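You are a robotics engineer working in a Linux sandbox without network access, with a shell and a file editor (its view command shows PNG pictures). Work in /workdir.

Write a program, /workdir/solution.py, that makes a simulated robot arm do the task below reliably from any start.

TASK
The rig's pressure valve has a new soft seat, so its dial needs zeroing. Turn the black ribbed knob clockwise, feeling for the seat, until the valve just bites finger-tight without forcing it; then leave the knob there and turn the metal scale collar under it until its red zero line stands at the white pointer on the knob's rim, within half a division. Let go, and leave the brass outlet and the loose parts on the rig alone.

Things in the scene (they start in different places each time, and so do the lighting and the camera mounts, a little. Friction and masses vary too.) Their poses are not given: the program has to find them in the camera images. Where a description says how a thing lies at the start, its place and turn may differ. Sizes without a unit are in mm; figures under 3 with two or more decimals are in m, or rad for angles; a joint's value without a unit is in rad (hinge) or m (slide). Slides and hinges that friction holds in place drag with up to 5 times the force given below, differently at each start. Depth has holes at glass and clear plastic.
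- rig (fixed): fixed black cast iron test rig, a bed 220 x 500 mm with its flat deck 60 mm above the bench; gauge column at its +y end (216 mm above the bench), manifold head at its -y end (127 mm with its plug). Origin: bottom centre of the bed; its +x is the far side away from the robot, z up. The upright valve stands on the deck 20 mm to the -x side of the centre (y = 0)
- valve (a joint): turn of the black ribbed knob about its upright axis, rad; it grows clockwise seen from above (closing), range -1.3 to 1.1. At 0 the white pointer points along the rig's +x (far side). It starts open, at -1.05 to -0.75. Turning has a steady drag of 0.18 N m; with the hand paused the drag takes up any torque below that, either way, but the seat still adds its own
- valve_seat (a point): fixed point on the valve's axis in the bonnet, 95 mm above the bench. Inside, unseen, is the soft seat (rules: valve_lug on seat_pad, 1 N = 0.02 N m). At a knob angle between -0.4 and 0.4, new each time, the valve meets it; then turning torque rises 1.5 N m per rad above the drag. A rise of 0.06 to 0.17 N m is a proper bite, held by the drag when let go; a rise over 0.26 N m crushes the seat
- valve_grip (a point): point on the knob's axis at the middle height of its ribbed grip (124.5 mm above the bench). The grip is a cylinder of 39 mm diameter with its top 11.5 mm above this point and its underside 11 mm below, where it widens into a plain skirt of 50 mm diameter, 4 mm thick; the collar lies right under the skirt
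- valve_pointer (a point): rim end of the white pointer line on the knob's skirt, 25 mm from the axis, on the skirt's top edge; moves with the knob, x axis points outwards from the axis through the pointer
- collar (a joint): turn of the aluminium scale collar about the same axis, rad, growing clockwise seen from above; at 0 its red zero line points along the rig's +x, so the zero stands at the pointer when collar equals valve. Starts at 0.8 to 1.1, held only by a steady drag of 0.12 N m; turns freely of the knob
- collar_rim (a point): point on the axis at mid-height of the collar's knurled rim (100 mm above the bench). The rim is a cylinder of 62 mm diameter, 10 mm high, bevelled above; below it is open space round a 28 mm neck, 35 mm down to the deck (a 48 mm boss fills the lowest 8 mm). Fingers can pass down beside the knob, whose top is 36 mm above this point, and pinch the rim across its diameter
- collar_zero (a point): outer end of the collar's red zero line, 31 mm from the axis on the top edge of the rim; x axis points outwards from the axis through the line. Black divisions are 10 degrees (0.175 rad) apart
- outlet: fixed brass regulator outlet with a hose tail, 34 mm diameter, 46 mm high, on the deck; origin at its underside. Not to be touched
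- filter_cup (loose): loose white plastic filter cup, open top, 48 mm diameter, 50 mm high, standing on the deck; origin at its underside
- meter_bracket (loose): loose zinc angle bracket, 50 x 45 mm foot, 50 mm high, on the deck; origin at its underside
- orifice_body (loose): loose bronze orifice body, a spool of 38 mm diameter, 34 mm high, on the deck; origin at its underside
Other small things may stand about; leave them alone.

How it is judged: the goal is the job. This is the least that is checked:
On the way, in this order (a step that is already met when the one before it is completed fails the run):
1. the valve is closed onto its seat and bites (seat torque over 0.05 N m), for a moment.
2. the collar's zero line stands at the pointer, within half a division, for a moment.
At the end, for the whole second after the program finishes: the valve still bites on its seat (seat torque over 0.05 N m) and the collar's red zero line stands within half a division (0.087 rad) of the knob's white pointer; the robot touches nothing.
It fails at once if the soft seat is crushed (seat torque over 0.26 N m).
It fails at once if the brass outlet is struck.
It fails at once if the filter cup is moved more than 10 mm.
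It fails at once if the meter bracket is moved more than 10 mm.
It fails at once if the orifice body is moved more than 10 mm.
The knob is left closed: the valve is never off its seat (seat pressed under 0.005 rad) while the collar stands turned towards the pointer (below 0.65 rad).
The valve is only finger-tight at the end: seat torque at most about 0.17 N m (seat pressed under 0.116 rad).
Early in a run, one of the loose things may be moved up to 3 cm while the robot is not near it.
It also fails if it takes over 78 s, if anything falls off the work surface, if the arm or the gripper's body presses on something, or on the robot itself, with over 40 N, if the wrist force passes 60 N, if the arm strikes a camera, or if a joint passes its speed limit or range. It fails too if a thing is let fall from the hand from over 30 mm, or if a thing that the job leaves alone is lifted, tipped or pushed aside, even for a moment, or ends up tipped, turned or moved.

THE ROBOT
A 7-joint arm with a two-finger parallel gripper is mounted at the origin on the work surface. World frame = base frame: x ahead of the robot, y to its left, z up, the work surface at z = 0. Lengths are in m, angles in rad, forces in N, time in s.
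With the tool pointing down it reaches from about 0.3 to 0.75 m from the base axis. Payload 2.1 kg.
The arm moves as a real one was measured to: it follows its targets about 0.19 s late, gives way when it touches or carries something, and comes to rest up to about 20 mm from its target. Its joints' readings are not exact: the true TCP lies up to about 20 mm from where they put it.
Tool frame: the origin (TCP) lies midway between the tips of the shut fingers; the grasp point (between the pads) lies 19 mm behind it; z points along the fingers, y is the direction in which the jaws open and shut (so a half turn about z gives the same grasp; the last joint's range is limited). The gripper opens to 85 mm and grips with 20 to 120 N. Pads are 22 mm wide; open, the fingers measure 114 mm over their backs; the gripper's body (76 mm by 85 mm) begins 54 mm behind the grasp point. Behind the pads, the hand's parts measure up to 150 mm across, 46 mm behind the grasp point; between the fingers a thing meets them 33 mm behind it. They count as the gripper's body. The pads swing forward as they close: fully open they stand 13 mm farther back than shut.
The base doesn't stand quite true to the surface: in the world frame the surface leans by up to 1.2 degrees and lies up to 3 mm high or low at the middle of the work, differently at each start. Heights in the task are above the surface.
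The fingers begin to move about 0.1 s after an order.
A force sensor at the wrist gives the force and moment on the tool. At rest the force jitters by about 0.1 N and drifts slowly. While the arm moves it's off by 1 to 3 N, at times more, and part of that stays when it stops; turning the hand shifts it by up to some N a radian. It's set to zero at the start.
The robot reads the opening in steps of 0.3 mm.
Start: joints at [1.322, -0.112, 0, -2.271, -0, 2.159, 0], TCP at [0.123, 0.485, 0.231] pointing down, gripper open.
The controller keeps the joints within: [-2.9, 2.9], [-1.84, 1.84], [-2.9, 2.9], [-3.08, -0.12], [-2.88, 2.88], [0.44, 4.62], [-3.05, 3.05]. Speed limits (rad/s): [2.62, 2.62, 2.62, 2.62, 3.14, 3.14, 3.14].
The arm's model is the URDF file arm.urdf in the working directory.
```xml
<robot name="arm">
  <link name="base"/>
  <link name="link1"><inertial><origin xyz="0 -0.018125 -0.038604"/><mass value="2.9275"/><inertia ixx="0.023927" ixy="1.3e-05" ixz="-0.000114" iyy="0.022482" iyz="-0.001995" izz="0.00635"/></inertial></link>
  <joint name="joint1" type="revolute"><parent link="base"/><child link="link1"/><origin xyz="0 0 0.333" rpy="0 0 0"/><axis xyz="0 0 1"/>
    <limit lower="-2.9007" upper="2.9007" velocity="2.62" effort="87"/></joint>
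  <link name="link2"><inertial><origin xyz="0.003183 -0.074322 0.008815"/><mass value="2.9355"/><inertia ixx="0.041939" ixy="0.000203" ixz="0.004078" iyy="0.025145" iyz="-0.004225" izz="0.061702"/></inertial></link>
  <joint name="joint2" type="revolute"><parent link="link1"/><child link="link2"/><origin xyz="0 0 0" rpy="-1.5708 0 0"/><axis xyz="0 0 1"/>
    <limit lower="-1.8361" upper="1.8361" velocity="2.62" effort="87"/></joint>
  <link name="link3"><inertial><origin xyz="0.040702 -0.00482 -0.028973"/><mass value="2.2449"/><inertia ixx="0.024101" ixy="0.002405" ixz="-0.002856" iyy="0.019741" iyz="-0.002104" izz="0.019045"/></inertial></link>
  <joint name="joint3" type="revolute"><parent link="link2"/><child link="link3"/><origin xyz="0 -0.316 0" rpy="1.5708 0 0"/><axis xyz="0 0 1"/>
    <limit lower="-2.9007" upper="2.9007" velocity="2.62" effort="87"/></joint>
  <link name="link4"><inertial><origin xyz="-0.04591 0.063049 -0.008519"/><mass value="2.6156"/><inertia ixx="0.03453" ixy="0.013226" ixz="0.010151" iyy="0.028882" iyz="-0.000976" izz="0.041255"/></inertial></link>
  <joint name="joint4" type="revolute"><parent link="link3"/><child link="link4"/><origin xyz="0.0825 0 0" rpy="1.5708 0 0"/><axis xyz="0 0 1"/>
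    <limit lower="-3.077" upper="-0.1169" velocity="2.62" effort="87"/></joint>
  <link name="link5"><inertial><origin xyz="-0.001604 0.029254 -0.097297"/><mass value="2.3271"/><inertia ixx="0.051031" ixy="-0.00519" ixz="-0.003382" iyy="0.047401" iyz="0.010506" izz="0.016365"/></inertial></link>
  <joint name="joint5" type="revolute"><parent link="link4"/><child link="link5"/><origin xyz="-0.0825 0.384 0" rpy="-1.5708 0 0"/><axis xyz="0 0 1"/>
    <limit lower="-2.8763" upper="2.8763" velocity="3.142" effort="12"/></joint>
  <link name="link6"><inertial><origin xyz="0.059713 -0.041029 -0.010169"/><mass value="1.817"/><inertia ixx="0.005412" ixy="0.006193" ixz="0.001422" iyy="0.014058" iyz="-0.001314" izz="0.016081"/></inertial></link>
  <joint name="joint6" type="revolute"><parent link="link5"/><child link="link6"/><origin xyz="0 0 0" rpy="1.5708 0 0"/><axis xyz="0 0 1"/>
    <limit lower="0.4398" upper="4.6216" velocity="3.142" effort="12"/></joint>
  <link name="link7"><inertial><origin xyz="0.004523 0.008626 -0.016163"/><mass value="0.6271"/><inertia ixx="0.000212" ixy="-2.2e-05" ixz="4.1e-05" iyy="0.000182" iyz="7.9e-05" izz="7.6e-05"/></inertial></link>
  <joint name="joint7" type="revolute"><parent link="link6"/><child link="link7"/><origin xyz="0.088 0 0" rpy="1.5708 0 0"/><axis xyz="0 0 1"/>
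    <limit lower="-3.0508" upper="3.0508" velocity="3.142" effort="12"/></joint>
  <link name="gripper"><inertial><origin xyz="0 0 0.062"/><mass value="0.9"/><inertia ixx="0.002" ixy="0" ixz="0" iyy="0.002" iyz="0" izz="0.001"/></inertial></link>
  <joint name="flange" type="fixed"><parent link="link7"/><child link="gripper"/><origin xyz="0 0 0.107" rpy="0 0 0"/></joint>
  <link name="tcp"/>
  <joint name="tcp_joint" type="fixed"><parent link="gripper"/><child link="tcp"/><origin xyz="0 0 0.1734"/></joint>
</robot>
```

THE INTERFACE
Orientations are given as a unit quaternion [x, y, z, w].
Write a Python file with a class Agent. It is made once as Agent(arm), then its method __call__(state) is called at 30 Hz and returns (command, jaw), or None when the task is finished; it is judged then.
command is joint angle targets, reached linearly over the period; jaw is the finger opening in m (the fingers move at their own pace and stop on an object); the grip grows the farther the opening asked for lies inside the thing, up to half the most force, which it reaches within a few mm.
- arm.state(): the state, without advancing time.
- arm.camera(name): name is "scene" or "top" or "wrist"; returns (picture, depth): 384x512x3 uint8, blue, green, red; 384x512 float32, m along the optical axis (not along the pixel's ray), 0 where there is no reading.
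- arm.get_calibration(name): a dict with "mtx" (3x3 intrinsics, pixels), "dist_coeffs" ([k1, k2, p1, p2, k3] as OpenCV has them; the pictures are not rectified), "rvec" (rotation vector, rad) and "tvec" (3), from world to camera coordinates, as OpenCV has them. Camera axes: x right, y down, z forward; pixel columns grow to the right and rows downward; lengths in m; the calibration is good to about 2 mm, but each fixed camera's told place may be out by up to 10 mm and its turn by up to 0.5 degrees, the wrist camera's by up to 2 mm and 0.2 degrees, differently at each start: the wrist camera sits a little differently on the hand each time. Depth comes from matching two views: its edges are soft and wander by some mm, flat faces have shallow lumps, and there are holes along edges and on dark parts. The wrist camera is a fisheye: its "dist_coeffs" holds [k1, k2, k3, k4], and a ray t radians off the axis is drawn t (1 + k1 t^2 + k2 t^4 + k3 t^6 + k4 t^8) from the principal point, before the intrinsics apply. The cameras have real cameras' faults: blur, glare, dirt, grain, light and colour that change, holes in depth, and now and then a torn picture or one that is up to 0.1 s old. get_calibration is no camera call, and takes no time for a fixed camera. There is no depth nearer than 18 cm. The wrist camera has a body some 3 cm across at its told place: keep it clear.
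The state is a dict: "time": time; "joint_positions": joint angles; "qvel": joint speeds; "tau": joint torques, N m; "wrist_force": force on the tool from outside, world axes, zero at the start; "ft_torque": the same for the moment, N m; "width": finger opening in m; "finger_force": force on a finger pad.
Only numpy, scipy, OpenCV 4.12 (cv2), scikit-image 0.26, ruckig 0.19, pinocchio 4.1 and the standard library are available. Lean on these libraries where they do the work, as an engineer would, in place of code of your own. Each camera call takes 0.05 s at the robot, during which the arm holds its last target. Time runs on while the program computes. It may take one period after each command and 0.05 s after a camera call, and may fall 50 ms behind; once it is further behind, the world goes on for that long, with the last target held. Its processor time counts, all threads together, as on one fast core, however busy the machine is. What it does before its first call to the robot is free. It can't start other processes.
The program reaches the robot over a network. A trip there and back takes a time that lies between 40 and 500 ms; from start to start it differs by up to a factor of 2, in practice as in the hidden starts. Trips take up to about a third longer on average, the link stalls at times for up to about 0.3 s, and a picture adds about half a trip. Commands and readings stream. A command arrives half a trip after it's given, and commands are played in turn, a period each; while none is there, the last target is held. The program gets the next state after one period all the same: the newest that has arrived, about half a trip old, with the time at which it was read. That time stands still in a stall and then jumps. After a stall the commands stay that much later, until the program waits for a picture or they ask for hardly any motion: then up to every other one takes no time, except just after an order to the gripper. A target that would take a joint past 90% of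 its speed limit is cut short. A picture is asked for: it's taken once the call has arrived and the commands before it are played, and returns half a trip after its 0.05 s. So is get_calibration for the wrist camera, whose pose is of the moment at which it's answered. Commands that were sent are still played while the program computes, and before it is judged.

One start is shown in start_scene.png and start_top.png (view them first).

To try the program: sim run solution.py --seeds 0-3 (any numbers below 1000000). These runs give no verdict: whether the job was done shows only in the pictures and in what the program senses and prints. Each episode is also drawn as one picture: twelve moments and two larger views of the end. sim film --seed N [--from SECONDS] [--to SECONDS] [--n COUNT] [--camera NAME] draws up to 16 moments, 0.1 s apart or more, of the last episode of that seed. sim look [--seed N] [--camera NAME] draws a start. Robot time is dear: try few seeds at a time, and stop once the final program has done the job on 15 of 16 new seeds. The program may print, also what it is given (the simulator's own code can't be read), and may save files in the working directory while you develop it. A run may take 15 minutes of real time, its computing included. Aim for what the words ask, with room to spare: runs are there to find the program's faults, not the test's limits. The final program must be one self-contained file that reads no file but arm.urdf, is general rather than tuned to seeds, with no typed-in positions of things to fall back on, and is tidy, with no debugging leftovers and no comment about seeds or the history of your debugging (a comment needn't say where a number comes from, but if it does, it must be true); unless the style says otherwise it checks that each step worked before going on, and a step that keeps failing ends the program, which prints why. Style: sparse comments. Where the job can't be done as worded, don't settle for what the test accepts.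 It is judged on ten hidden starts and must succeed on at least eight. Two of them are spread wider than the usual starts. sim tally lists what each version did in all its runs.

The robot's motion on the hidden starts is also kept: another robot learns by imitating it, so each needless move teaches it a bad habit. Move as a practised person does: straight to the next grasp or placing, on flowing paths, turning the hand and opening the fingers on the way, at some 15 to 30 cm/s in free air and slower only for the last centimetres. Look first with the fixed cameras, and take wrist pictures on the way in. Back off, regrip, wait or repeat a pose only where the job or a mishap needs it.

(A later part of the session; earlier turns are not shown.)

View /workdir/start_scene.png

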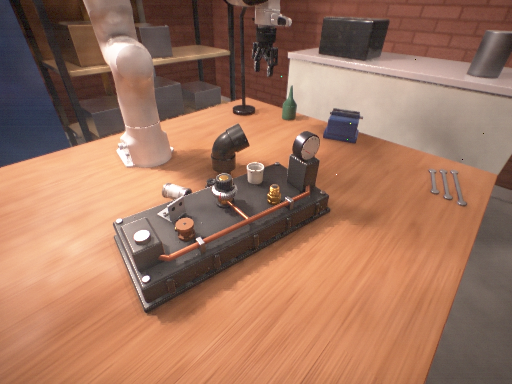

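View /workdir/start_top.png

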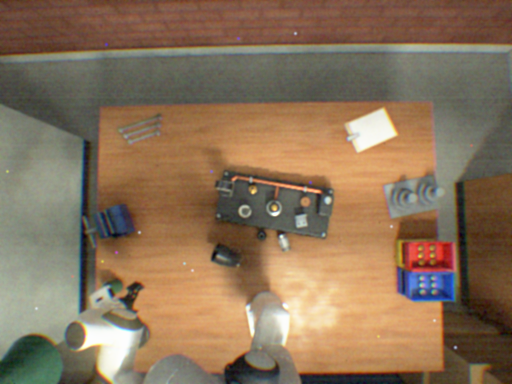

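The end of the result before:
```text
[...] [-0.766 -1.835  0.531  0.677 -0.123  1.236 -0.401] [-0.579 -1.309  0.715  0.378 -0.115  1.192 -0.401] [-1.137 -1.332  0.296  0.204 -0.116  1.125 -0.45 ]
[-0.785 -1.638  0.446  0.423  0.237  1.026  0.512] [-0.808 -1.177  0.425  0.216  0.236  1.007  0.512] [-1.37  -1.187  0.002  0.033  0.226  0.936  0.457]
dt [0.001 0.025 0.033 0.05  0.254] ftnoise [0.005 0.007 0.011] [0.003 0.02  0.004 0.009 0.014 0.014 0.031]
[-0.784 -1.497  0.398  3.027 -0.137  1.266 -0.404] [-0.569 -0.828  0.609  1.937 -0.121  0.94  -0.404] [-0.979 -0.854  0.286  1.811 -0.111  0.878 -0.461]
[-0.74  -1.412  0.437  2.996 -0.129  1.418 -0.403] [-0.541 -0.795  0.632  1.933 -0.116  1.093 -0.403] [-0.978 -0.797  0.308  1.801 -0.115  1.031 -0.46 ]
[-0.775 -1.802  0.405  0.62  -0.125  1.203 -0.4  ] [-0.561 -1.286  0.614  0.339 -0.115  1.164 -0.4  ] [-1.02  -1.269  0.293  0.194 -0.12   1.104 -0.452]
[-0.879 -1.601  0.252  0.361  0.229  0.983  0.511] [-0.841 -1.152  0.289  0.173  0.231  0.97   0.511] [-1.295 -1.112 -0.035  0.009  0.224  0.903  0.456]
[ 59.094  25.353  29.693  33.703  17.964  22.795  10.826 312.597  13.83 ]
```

```bash
cd /workdir; cat > solution.py <<'E'
"""Close the valve finger-tight by feel, then turn the collar's zero line to the pointer."""
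from collections import deque

import cv2
import numpy as np
import pinocchio as pin
import ruckig
from scipy.interpolate import BPoly
from scipy.ndimage import gaussian_filter1d, median_filter

cv2.setNumThreads(1)

DT = 1 / 30
UP = np.array([0.0, 0.0, 1.0])

# Rig geometry; heights are above the bench.
BED_SIZE, DECK_H, VALVE_OFFSET = (0.220, 0.500), 0.060, -0.020
KNOB_R, KNOB_TOP_H, CAP_R = 0.0195, 0.136, 0.011
SKIRT_R, SKIRT_TOP_H, SKIRT_FOOT_H = 0.025, 0.1135, 0.1095
COLLAR_R, COLLAR_TOP_H = 0.031, 0.105
SEAT_RANGE, SEAT_STIFFNESS, BITE_TORQUE = 0.4, 1.5, 0.115
BITE = BITE_TORQUE / SEAT_STIFFNESS

# TCP heights and jaw openings.
TRANSIT_H, LOOK_H, KNOB_GRASP_H, COLLAR_GRASP_H, CLEAR_H = 0.30, 0.21, 0.116, 0.090, 0.19
KNOB_JAW, COLLAR_JAW, SQUEEZE = 0.066, 0.080, 0.010

ARM_LAG = 0.19
WRIST_LIMIT = 2.88
WRIST_FRICTION, WRIST_STIFFNESS = 0.45, 24.0


class StepFailed(Exception):
    pass


def wrap(angle):
    return (angle + np.pi) % (2 * np.pi) - np.pi


def level_frame(heading, normal):
    x = np.array([np.cos(heading), np.sin(heading), 0.0])
    x[2] = -(x @ normal) / normal[2]
    x /= np.linalg.norm(x)
    z = normal / np.linalg.norm(normal)
    return np.c_[x, np.cross(z, x), z]


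def ring(angles, radius, height):
    """Points in the valve's frame; angles run clockwise from the rig's +x."""
    return np.stack(np.broadcast_arrays(radius * np.cos(angles), -radius * np.sin(angles), height), -1)


def to_frame(frame, points):
    return (points - frame.translation) @ frame.rotation


def hand_pose(valve, height, turn):
    """Hand on the valve's axis, its camera side (-x) turned clockwise from the rig's +x."""
    return valve * pin.SE3(pin.rpy.rpyToMatrix(np.pi, 0, np.pi - turn), height * UP)


def profile(distance, speed, acceleration, end_speed=0.0):
    """Jerk-limited progress from 0 to 1, one value per period."""
    limits, trajectory = ruckig.InputParameter(1), ruckig.Trajectory(1)
    distance = max(distance, 1e-4)
    limits.target_position, limits.target_velocity = [distance], [end_speed]
    limits.max_velocity, limits.max_acceleration = [speed], [acceleration]
    limits.max_jerk = [5 * acceleration]
    ruckig.Ruckig(1).calculate(limits, trajectory)
    times = np.linspace(0, trajectory.duration, int(trajectory.duration / DT) + 2)[1:]
    return np.array([trajectory.at_time(t)[0][0] for t in times]) / distance


def fit_plane(points, tolerances):
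    if len(points) < 200:
        raise StepFailed("too little depth to fit a plane")
    design = np.c_[points[:, :2], np.ones(len(points))]
    plane = np.array([0, 0, np.median(points[:, 2])])
    for tolerance in tolerances:
        near = np.abs(design @ plane - points[:, 2]) < tolerance
        plane = np.linalg.lstsq(design[near], points[near, 2], rcond=None)[0]
    return plane


def camera_pose(calibration):
    return pin.SE3(cv2.Rodrigues(calibration["rvec"])[0], calibration["tvec"]).inverse()


def point_cloud(depth, calibration, pose, undistort, stride):
    rows, cols = np.multiply(np.nonzero(depth[::stride, ::stride]), stride)
    if not len(rows):
        raise StepFailed("the depth picture is empty")
    pixels = np.c_[cols, rows].astype(float)[:, None]
    rays = undistort(pixels, calibration["mtx"], calibration["dist_coeffs"])[:, 0]
    return to_frame(pose.inverse(), np.c_[rays, np.ones(len(rays))] * depth[rows, cols, None])


def bench_cloud(depth, calibration, stride):
    """A fixed camera's points within the arm's reach, with z measured from the bench."""
    points = point_cloud(depth, calibration, camera_pose(calibration), cv2.undistortPoints, stride)
    x, y, z = points.T
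    points = points[(x > 0.15) & (x < 0.95) & (np.abs(y) < 0.6) & (np.abs(z) < 0.3)]
    bench = fit_plane(points[np.abs(points[:, 2]) < 0.04][::5], (0.025, 0.012, 0.006))
    points[:, 2] -= points[:, :2] @ bench[:2] + bench[2]
    return points


def find_rig(points):
    """Rough valve frame (origin on the bench under the axis) from the outline of the bed."""
    cell, corner, shape, half = 0.005, np.array([-0.05, -0.8]), (240, 320), 62
    index = np.ravel_multi_index(((points[:, :2] - corner) / cell).round().astype(int).T, shape)
    height = points[:, 2]
    raised, low = (np.bincount(index[chosen], minlength=np.prod(shape)).reshape(shape) > 0
                   for chosen in ((height > 0.04) & (height < 0.15), height < 0.02))
    evidence = raised.astype(np.float32) - (low & ~raised)
    u, v = np.mgrid[-half:half + 1, -half:half + 1] * cell

    def match(yaw):
        c, s = np.cos(yaw), np.sin(yaw)
        outside = np.maximum(np.abs(c * u + s * v) - BED_SIZE[0] / 2, np.abs(c * v - s * u) - BED_SIZE[1] / 2)
        template = (np.clip(-outside / cell, -1, 1) * (outside < 0.03)).astype(np.float32)
        _, score, _, where = cv2.minMaxLoc(cv2.matchTemplate(evidence, template, cv2.TM_CCORR))
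        return score / np.abs(template).sum(), yaw, tuple(corner + (np.array(where[::-1]) + half) * cell)

    _, yaw, _ = max(map(match, np.arange(-1.5, 1.55, 0.15)))
    score, yaw, centre = max(map(match, yaw + np.arange(-0.09, 0.1, 0.015)))
    rotation = level_frame(yaw, UP)
    axis = centre + VALVE_OFFSET * rotation[:2, 0]
    knob = (np.linalg.norm(points[:, :2] - axis, axis=1) < 0.04) & (np.abs(height - KNOB_TOP_H) < 0.03)
    if score < 0.4 or knob.sum() < 10:
        raise StepFailed("the fixed cameras do not show the rig and its valve")
    return pin.SE3(rotation, np.r_[axis, 0.0])


class WristView:
    def __init__(self, picture, depth, calibration, pose):
        self.picture, self.depth = picture.astype(np.float32), depth
        self.calibration, self.pose = calibration, pose

    def colours(self, valve, points):
        local = to_frame(valve.actInv(self.pose), points.reshape(-1, 1, 3))
        pixels, _ = cv2.fisheye.projectPoints(
            local, np.zeros(3), np.zeros(3), self.calibration["mtx"], self.calibration["dist_coeffs"])
        pixels = pixels.reshape(*points.shape[:2], 2).astype(np.float32)
        return cv2.remap(self.picture, pixels, None, cv2.INTER_LINEAR)

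    def survey(self, rough):
        """The valve's frame from depth, and the points that stand as high as the collar round it."""
        points = point_cloud(self.depth, self.calibration, self.pose, cv2.fisheye.undistortPoints, 2)
        local = to_frame(rough, points)
        on_deck = (np.abs(local - [-VALVE_OFFSET, 0, DECK_H]) < [0.08, 0.17, 0.035]).all(1)
        plane = fit_plane(local[on_deck], (0.012, 0.006, 0.003, 0.002))
        deck = rough * pin.SE3(level_frame(0, np.r_[-plane[:2], 1]), plane[2] * UP)
        valve = deck * pin.SE3(np.eye(3), -DECK_H * UP)
        local = to_frame(valve, points)
        top = local[(np.abs(local[:, 2] - KNOB_TOP_H) < 0.004) & (np.hypot(*local[:, :2].T) < 0.07), :2]
        if len(top) < 100:
            raise StepFailed("the wrist camera does not show the knob")
        top = top[np.linalg.norm(top - np.median(top, 0), axis=1) < 1.4 * KNOB_R]
        valve = self.centre(valve * pin.SE3(np.eye(3), np.r_[top.mean(0), 0]))
        local = to_frame(valve, points)
        radius = np.hypot(*local[:, :2].T)
        return valve, local[(radius > COLLAR_R + 0.008) & (radius < 0.08) & (local[:, 2] > COLLAR_GRASP_H)]

    def centre(self, valve):
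        """Shift the frame onto the edges of the knob's brass cap and of its dark skirt."""
        x, y, _ = to_frame(valve, self.pose.translation)
        facing = np.arctan2(-y, x) + np.linspace(-1.3, 1.3, 36)
        around = np.linspace(0, 2 * np.pi, 24, endpoint=False)
        for step, reach, gap in ((0.001, 5, 0.0009), (0.00025, 4, 0.0005)):
            shifts = np.mgrid[-reach:reach + 1, -reach:reach + 1, :1].reshape(3, -1).T * step
            bright, dark = (
                self.colours(valve, shifts[:, None] + np.r_[ring(facing, SKIRT_R + side, SKIRT_FOOT_H),
                                                            ring(around, CAP_R - side, KNOB_TOP_H)])
                for side in (gap, -gap))
            contrast = (bright - dark)[..., 1:].mean(-1)
            score = (contrast / np.sqrt(np.abs(contrast) + 5)).mean(1)
            valve = valve * pin.SE3(np.eye(3), shifts[score.argmax()])
        return valve

    def pointer(self, valve, near, reach):
        angles = near + np.arange(-reach - 0.3, reach + 0.3, 0.005)
        colours = self.colours(valve, ring(angles, np.linspace(0.0215, 0.024, 6)[:, None], SKIRT_TOP_H))
        return find_line("white pointer", angles, colours.mean((0, 2)))

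    def zero(self, valve, near, reach):
        angles = near + np.arange(-reach - 0.3, reach + 0.3, 0.005)
        inset = np.linspace(0.0005, 0.0035, 6)[:, None]
        colours = self.colours(valve, ring(angles, COLLAR_R - inset, COLLAR_TOP_H + 0.8 * inset))
        return find_line("red zero line", angles, colours.mean(0) @ [0, -1, 1])


def find_line(name, angles, signal):
    """Middle of the strongest narrow ridge in a signal taken round the dial."""
    signal = gaussian_filter1d(signal, 3)
    ridge = signal - np.maximum(np.roll(signal, 22), np.roll(signal, -22))
    peak = 60 + gaussian_filter1d(ridge, 3)[60:-60].argmax()
    detail = signal - median_filter(signal, 81)
    if ridge[peak] < max(3.0, 5 * np.median(np.abs(detail))):
        raise StepFailed(f"the {name} cannot be seen")
    near = slice(peak - 20, peak + 21)
    return np.average(angles[near], weights=np.maximum(signal[near] - signal[peak] + 0.6 * ridge[peak], 0))


def fit_seat(turns, torques):
    """The turn at which steady drag gives way to the seat's slope; the latest turn if it has not."""
    turns, torques = np.array(turns), np.array(torques)
    recent = turns > turns[-1] - 0.25
    turns, torques = turns[recent], torques[recent]
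    seats = turns[-1] - np.arange(0, min(0.16, max(np.ptp(turns) - 0.03, 0.001)), 0.001)
    drag = torques - SEAT_STIFFNESS * np.maximum(turns - seats[:, None], 0)
    return seats[drag.var(1).argmin()]


class Kinematics:
    def __init__(self):
        self.model = pin.buildModelFromUrdf("arm.urdf")
        self.data = self.model.createData()
        self.tcp = self.model.getFrameId("tcp")

    def pose(self, q):
        pin.framesForwardKinematics(self.model, self.data, q)
        return self.data.oMf[self.tcp].copy()

    def solve(self, goal, q):
        q, free = q.copy(), [0, 1, 3, 4, 5, 6]
        for _ in range(40):
            error = pin.log6(self.pose(q).actInv(goal)).vector
            if np.abs(error).max() < 1e-5:
                return q
            jacobian = pin.computeFrameJacobian(self.model, self.data, q, self.tcp)[:, free]
            step = np.linalg.solve(jacobian.T @ jacobian + 1e-5 * np.eye(6), jacobian.T @ error)
            q[free] += np.clip(step, -0.3, 0.3)
        raise StepFailed("the valve is out of reach")


class Agent:
    def __init__(self, arm):
        self.arm = arm
        self.kinematics = Kinematics()
        self.state = arm.state()
        self.q = np.array(self.state["joint_positions"])
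        self.trim = np.zeros(7)
        self.expected = self.q.copy()
        self.sent = deque([self.q] * 30, maxlen=30)
        self.trip = 0.5
        self.jaw = 0.085
        self.valve = None
        self.steps = self.run()

    def __call__(self, state):
        self.state = state
        try:
            next(self.steps)
        except StopIteration:
            return None
        self.sent.appendleft(self.q)
        self.expected += (self.sent[round(self.trip / DT)] - self.expected) * DT / (ARM_LAG + DT)
        return self.q + self.trim, self.jaw

    def run(self):
        try:
            pointer, zero, obstacles = yield from self.approach()
            pointer += yield from self.seat_valve(pointer)
            yield from self.zero_collar(pointer, zero, obstacles)
        except StepFailed as reason:
            print(f"Stopped: {reason}.")
        try:
            yield from self.leave()
        except StepFailed as reason:
            print(f"Could not withdraw: {reason}.")

    # Sensing

    def tcp(self):
        return self.kinematics.pose(np.asarray(self.state["joint_positions"]))

    def target(self):
        return self.kinematics.pose(self.q)

    def turn_of(self, pose):
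        x, y, _ = self.valve.actInv(pose).rotation[:, 0]
        return np.pi / 2 + np.arctan2(x, y)

    def resisting_torque(self):
        tcp = self.tcp()
        axis = tcp.rotation[:, 2]
        off_centre = self.valve.rotation[:, :2] @ to_frame(self.valve, tcp.translation)[:2]
        return -axis @ (self.state["ft_torque"] + np.cross(off_centre, self.state["wrist_force"]))

    def picture(self, name):
        start = self.arm.state()["time"]
        images = self.arm.camera(name)
        self.state = self.arm.state()
        self.trip = min(self.trip, max((self.state["time"] - start - 0.05) / 1.5, 0.04))
        return images

    def wrist_view(self):
        return WristView(*self.picture("wrist"), self.wrist_calibration, self.tcp() * self.camera_mount)

    def retry(self, look, *arguments):
        for _ in range(4):
            try:
                return look(*arguments)
            except StepFailed:
                yield
        return look(*arguments)

    def look_for_rig(self):
        depths = [(self.picture(name)[1], self.arm.get_calibration(name), stride)
                  for name, stride in (("top", 1), ("scene", 2))]
        return find_rig(np.vstack([bench_cloud(*depth) for depth in depths]))

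    def look_at_valve(self):
        view = self.wrist_view()
        valve, obstacles = view.survey(self.valve)
        return valve, view.pointer(valve, -0.9, 0.4), view.zero(valve, 0.95, 0.45), obstacles

    def read_dial(self, pointer, zero):
        view = self.wrist_view()
        valve = view.centre(self.valve)
        return view.pointer(valve, pointer, 0.25), view.zero(valve, zero, 0.4)

    # Motion

    def aim(self, pose, trim=False):
        """Set the target; `trim` integrates away what joint friction leaves of it in free air."""
        self.q = self.kinematics.solve(pose, self.q)
        if trim:
            error = np.clip(self.expected - self.state["joint_positions"], -0.02, 0.02)
            self.trim = np.clip(self.trim + error * 0.7 * DT / (ARM_LAG + self.trip), -0.06, 0.06)

    def move(self, goal, speed, acceleration, via=()):
        start = self.target()
        curve = BPoly(np.array([start.translation, *via, goal.translation])[:, None], [0, 1])
        knots = np.linspace(0, 1, 200)
        length = np.r_[0, np.linalg.norm(np.diff(curve(knots), axis=0), axis=1).cumsum()]
        rotation = pin.log3(start.rotation.T @ goal.rotation)
        force = np.array(self.state["wrist_force"])
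        progress = max(profile(length[-1], speed, acceleration), profile(np.linalg.norm(rotation), 1.2, 2.5), key=len)
        for share, step in zip(progress, np.diff(progress, prepend=0) * length[-1]):
            position = curve(np.interp(share * length[-1], length, knots))
            self.aim(pin.SE3(start.rotation @ pin.exp3(share * rotation), position), trim=step < 0.15 * DT)
            yield
            if np.linalg.norm(self.state["wrist_force"] - force) > 15:
                raise StepFailed("the hand met something on its way")

    def settle(self, tolerance=None):
        """Wait until the arm is all but still and, if a tolerance is given, that near its target."""
        goal = self.target()
        for tick in range(75):
            self.aim(goal, trim=tolerance is not None)
            yield
            near = tolerance is None or (np.abs(goal.actInv(self.tcp()).translation) < tolerance).all()
            if near and tick * DT > self.trip + 0.1 and np.abs(self.state["qvel"]).max() < 0.025:
                return

    def grip(self, radius, name):
        self.jaw = 2 * radius - SQUEEZE
        held = 0
        for _ in range(90):
            yield
            held = held + 1 if self.state["finger_force"] > 15 and abs(self.state["width"] - 2 * radius) < 0.005 else 0
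            if held > 4:
                return
        raise StepFailed(f"the fingers did not close on the {name}")

    def release(self):
        self.jaw = COLLAR_JAW
        for _ in range(90):
            if self.state["width"] > self.jaw - 0.006:
                return
            yield
        raise StepFailed("the fingers did not open")

    def twist(self, angle):
        self.q = self.q + angle * np.eye(7)[6]
        if abs(self.q[6] + self.trim[6]) > 3.03:
            raise StepFailed("the wrist has run out of turn")

    # The job

    def approach(self):
        self.wrist_calibration = self.arm.get_calibration("wrist")
        self.camera_mount = self.tcp().actInv(camera_pose(self.wrist_calibration))
        self.valve = yield from self.retry(self.look_for_rig)
        x, y, _ = self.valve.translation @ self.valve.rotation
        turn = max(0.6, np.pi - WRIST_LIMIT - np.arctan2(y, x))
        look = hand_pose(self.valve, LOOK_H, turn) * pin.SE3(np.eye(3), np.array([0.02, 0, 0]))
        start = self.target().translation
        via = [np.r_[(start + share * (look.translation - start))[:2], TRANSIT_H] for share in (0.4, 0.9)]
        yield from self.move(look, 0.28, 0.5, via)
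        yield from self.settle(0.02)
        self.valve, pointer, zero, obstacles = yield from self.retry(self.look_at_valve)
        self.jaw = KNOB_JAW
        above = hand_pose(self.valve, LOOK_H - 0.03, turn).translation
        yield from self.move(hand_pose(self.valve, KNOB_GRASP_H, turn), 0.14, 0.25, [above, above])
        yield from self.settle([0.002, 0.003, 0.0015])
        return pointer, zero, obstacles

    def seat_valve(self, pointer):
        """Turn the knob until the seat bites; returns the angle it was turned by."""
        yield from self.grip(KNOB_R, "knob")
        start = self.turn_of(self.tcp())
        speed = 0.045 / (ARM_LAG + self.trip)
        free = max(-SEAT_RANGE - 0.1 - pointer, 0.05)
        for step in np.diff(profile(free, 0.7, 2.0, speed), prepend=0):
            self.twist(step * free)
            yield
        turns, torques, last_time, extra = [], [], None, 0.0
        for _ in range(900):
            turn, torque = self.turn_of(self.tcp()), self.resisting_torque()
            if self.state["time"] != last_time:
                last_time = self.state["time"]
                turns.append(turn)
                torques.append(torque)
                if self.state["qvel"][6] < 0.02:
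                    extra += 0.02 * DT
            seat = fit_seat(turns, torques)
            if turn - seat > BITE - 0.006:
                print(f"Valve seated at about {SEAT_STIFFNESS * (turn - seat):.2f} N m.")
                return turn - start
            if pointer + turn - start > SEAT_RANGE + 0.3:
                break
            goal = seat + BITE + (WRIST_FRICTION + np.mean(torques[-10:])) / WRIST_STIFFNESS + extra
            commanded = self.turn_of(self.kinematics.pose(self.q + self.trim))
            self.twist(np.clip(0.3 * (goal - commanded), -speed * DT, speed * DT))
            yield
        raise StepFailed("the seat was not felt")

    def zero_collar(self, pointer, zero, obstacles):
        yield from self.release()
        pointer, zero = yield from self.retry(self.read_dial, pointer, zero)
        turn = self.turn_of(self.target())
        turn = max(turn, turn - self.q[6] - WRIST_LIMIT + zero - pointer)
        yield from self.move(hand_pose(self.valve, COLLAR_GRASP_H, turn), 0.08, 0.2)
        yield from self.settle([0.002, 0.003, 0.0015])
        yield from self.grip(COLLAR_R, "collar")
        for _ in range(4):
            zero += yield from self.turn_collar(pointer - zero)
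            pointer, zero = yield from self.retry(self.read_dial, pointer, zero)
            if abs(zero - pointer) < 0.035:
                print(f"Zero line {zero - pointer:+.3f} rad from the pointer.")
                return
        raise StepFailed("the zero line would not come to the pointer")

    def turn_collar(self, angle):
        start = self.turn_of(self.tcp())
        lead = self.turn_of(self.kinematics.pose(self.q + self.trim)) - start
        for share in np.r_[profile(abs(angle), 0.8, 1.8), np.ones(4)]:
            lead += 0.25 * ((np.sign(angle) * WRIST_FRICTION + self.resisting_torque()) / WRIST_STIFFNESS - lead)
            self.twist(start + share * angle + lead - self.turn_of(self.kinematics.pose(self.q + self.trim)))
            yield
        yield from self.settle()
        return self.turn_of(self.tcp()) - start

    def leave(self):
        if self.valve is None:
            return
        rise = CLEAR_H - to_frame(self.valve, self.target().translation)[2]
        if rise > 0:
            yield from self.release()
            yield from self.move(pin.SE3(np.eye(3), rise * self.valve.rotation[:, 2]) * self.target(), 0.2, 0.5)
E
cat > dbg.py <<'E'

import pickle, time as _t
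_A=Agent
class Agent(_A):
    def __init__(s,arm):
        s.log=[];s.views=[];super().__init__(arm)
    def phase(s):
        g=s.steps;n=[]
        while g is not None: n.append(g.__name__);g=g.gi_yieldfrom
        return '/'.join(n[1:])
    def __call__(s,st):
        r=super().__call__(st);ph=s.phase()
        if s.valve is not None and (not s.log or s.log[-1]['ph']!=ph):
            T=s.valve.actInv(s.tcp())
            print('%5.2f %-32s'%(st['time'],ph),(T.translation*1e3).round(1),'tilt',(T.rotation[:2,2]*57.3).round(1),'turn %.3f q7 %.2f w %.1f ff %.0f'%(s.turn_of(s.tcp()),st['joint_positions'][6],st['width']*1e3,st['finger_force']),'F',st['wrist_force'].round(1))
        s.log.append(dict(st=st,ph=ph,q=s.q.copy(),trim=s.trim.copy(),exp=s.expected.copy(),valve=s.valve.homogeneous if s.valve is not None else None,
           turn=s.turn_of(s.tcp()) if s.valve is not None else 0,tq=s.resisting_torque() if s.valve is not None else 0))
        if r is None:
            v=s.wrist_view()
            tag='%d_%d'%tuple(s.valve.translation[:2]*1e3)
            try: print('final',tag,'trip %.3f'%s.trip,np.round(_A.read_dial(s,*s.last),3))
            except Exception as e: print('final',tag,e)
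            pickle.dump((s.log,s.views),open('d/r_%d_%s.pkl'%(_t.time()%1e6,tag),'wb'))
        return r
    def wrist_view(s):
        v=super().wrist_view();s.views.append((v.picture.astype('u1'),v.depth,v.calibration,v.pose.homogeneous,s.valve.homogeneous));return v
    def read_dial(s,*a):
        r=super().read_dial(*a);print('   dial exp',np.round(a,3),'got',np.round(r,3));s.last=r;return r
    def look_at_valve(s):
        r=super().look_at_valve();print('   first',np.round(r[1:3],3),len(r[3]),(r[0].translation-s.valve.translation).round(4));return r
E
cat solution.py dbg.py > dev.py; sim run dev.py --seeds 0-1
```

```text
seed 0: ran (26.31 s, 0.08 s of it while the program computed)
  peaks (forces smoothed over 0.04 s; joint_speed as a share of its limit): {'wrist_N': 17.01, 'joint_speed': 0.32}
  printed:
     0.00 approach/move                    [-615.3  313.3  230.5] tilt [ 0.  -0.1] turn 1.475 q7 0.00 w 85.4 ff 0 F [0. 0. 0.]
     3.88 approach/settle                  [-41.   11.6 221.7] tilt [-0.8 -0.4] turn 0.643 q7 -2.14 w 84.9 ff 0 F [-0.1 -0.9 -0.3]
       first [-0.882  0.846] 0 [ 0.0128 -0.0128  0.0126]
     4.69 approach/move                    [-22.1  25.8 199.1] tilt [-1.8  0.1] turn 0.595 q7 -2.20 w 84.9 ff 0 F [-1.5 -0.5  0.2]
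     6.46 approach/settle                  [  0.2  -3.9 117.3] tilt [-0.4  0.3] turn 0.602 q7 -2.24 w 66.0 ff 0 F [-1.3 -0.5 -0.9]
     8.82 seat_valve/grip                  [ -1.   -1.4 117.5] tilt [-0.1  0. ] turn 0.605 q7 -2.23 w 66.0 ff 0 F [-1.3 -0.  -0.4]
     9.45 seat_valve                       [ -1.7   0.3 117.4] tilt [-0.1 -0.1] turn 0.601 q7 -2.23 w 36.7 ff 63 F [1.9 0.2 1.6]
    Valve seated at about 0.11 N m.
    15.43 zero_collar/release              [ -3.8  -0.9 117.4] tilt [-0.5 -0.4] turn 1.537 q7 -1.29 w 36.7 ff 64 F [-3.7  0.3  5.4]
       dial exp [0.054 0.846] got [0.075 0.881]
    15.97 zero_collar/move                 [ -4.4  -1.7 116. ] tilt [-0.6 -0.4] turn 1.576 q7 -1.25 w 75.0 ff 0 F [0.2 0.3 0.1]
    17.21 zero_collar/settle               [ -3.6  -1.5 102.1] tilt [-0.7 -0.5] turn 1.576 q7 -1.25 w 80.1 ff 0 F [ 0.3 -0.2 -0.3]
    19.71 zero_collar/grip                 [ 4.2  0.9 92.2] tilt [0.8 0.2] turn 1.580 q7 -1.25 w 80.1 ff 0 F [0.  0.1 0.4]
    20.31 zero_collar/turn_collar          [-4.8 -0.7 94.4] tilt [-0.6  0. ] turn 1.585 q7 -1.25 w 58.1 ff 75 F [ 1.1  1.6 -1.7]
    22.09 zero_collar/turn_collar/settle   [-2.9  0.  94.4] tilt [-0.3  0.2] turn 0.811 q7 -2.02 w 58.1 ff 75 F [ 8.9  1.5 -4.7]
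       dial exp [0.075 0.068] got [0.047 0.064]
    Zero line +0.017 rad from the pointer.
    22.41 leave/release                    [-2.8  0.1 94.4] tilt [-0.3  0.2] turn 0.769 q7 -2.06 w 58.1 ff 75 F [ 8.9  1.7 -5.1]
    23.09 leave/move                       [-4.3 -0.3 91.5] tilt [-0.5  0.1] turn 0.760 q7 -2.08 w 76.8 ff 0 F [-1.2 -0.1 -0.2]
    24.06                                  [ -1.9  -0.5 146.9] tilt [0.1 0.2] turn 0.733 q7 -2.10 w 80.1 ff 0 F [-1.6  0.6 -0.9]
    final 609_-31 trip 0.128 [0.038 0.067]
seed 1: ran (24.24 s, 0.08 s of it while the program computed)
  peaks (forces smoothed over 0.04 s; joint_speed as a share of its limit): {'wrist_N': 19.03, 'joint_speed': 0.45}
  printed:
     0.00 approach/move                    [-202.3  566.5  230.5] tilt [-0.  -0.1] turn 2.135 q7 -0.00 w 85.4 ff 0 F [0. 0. 0.]
     3.52 approach/settle                  [-30.6  22.9 220.1] tilt [-0.6  0.3] turn 0.660 q7 -2.75 w 84.9 ff 0 F [-1.4  0.5 -0.2]
       first [-0.996  0.852] 0 [ 0.0144 -0.0067  0.0077]
     4.19 approach/move                    [-19.   20.2 204.1] tilt [-0.1  1.3] turn 0.591 q7 -2.82 w 84.9 ff 0 F [0.1 1.2 0.1]
     5.94 approach/settle                  [  4.4  -3.1 120.7] tilt [ 0.6 -0. ] turn 0.597 q7 -2.82 w 66.0 ff 0 F [ 0.   1.4 -0.6]
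     7.87 seat_valve/grip                  [  0.7   0.  116.3] tilt [ 0. -0.] turn 0.598 q7 -2.81 w 66.0 ff 0 F [0.1 1.4 0. ]
     8.43 seat_valve                       [ -1.8   0.8 116.3] tilt [-0.2  0. ] turn 0.602 q7 -2.81 w 37.0 ff 63 F [ 6.5  2.2 -4.6]
    Valve seated at about 0.11 N m.
    15.88 zero_collar/release              [ -3.1   0.3 116.3] tilt [-0.2  0. ] turn 1.892 q7 -1.52 w 37.0 ff 64 F [-0.8 -0.7  0.2]
       dial exp [0.294 0.852] got [0.295 0.861]
    16.40 zero_collar/move                 [ -3.7   0.5 116.3] tilt [-0.2  0. ] turn 1.913 q7 -1.50 w 74.2 ff 0 F [ 0.3  0.1 -0. ]
    17.64 zero_collar/settle               [ -6.    1.8 102.9] tilt [-0.8  0.2] turn 1.912 q7 -1.50 w 80.1 ff 0 F [-0.3  0.2 -0.3]
    18.45 zero_collar/grip                 [-0.7  0.9 88.9] tilt [-0.1  0.1] turn 1.912 q7 -1.50 w 80.1 ff 0 F [-0.2  0.4  0.1]
    18.98 zero_collar/turn_collar          [-3.1  1.8 90.4] tilt [-0.3  0.1] turn 1.911 q7 -1.50 w 59.4 ff 74 F [-5.1  0.8  4.8]
    20.47 zero_collar/turn_collar/settle   [-2.9  1.8 90.3] tilt [-0.3  0.1] turn 1.365 q7 -2.05 w 59.4 ff 74 F [1.4 1.7 0.3]
       dial exp [0.295 0.297] got [0.296 0.297]
    Zero line +0.000 rad from the pointer.
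    20.73 leave/release                    [-2.8  1.8 90.4] tilt [-0.3  0.1] turn 1.346 q7 -2.06 w 59.4 ff 74 F [1.2 1.6 0.9]
    21.32 leave/move                       [-2.   1.6 87.8] tilt [-0.1  0. ] turn 1.334 q7 -2.08 w 74.5 ff 0 F [ 0.1  0.6 -0.3]
    22.45                                  [  9.3  -5.7 174.6] tilt [ 1.4 -0.8] turn 1.301 q7 -2.11 w 80.1 ff 0 F [1.1 0.4 0.9]
    final 505_2 trip 0.111 [0.288 0.301]
seed 0 drawn, picture: /workdir/pics/film_12_0.png
seed 1 drawn, picture: /workdir/pics/film_12_1.png
2 run
```

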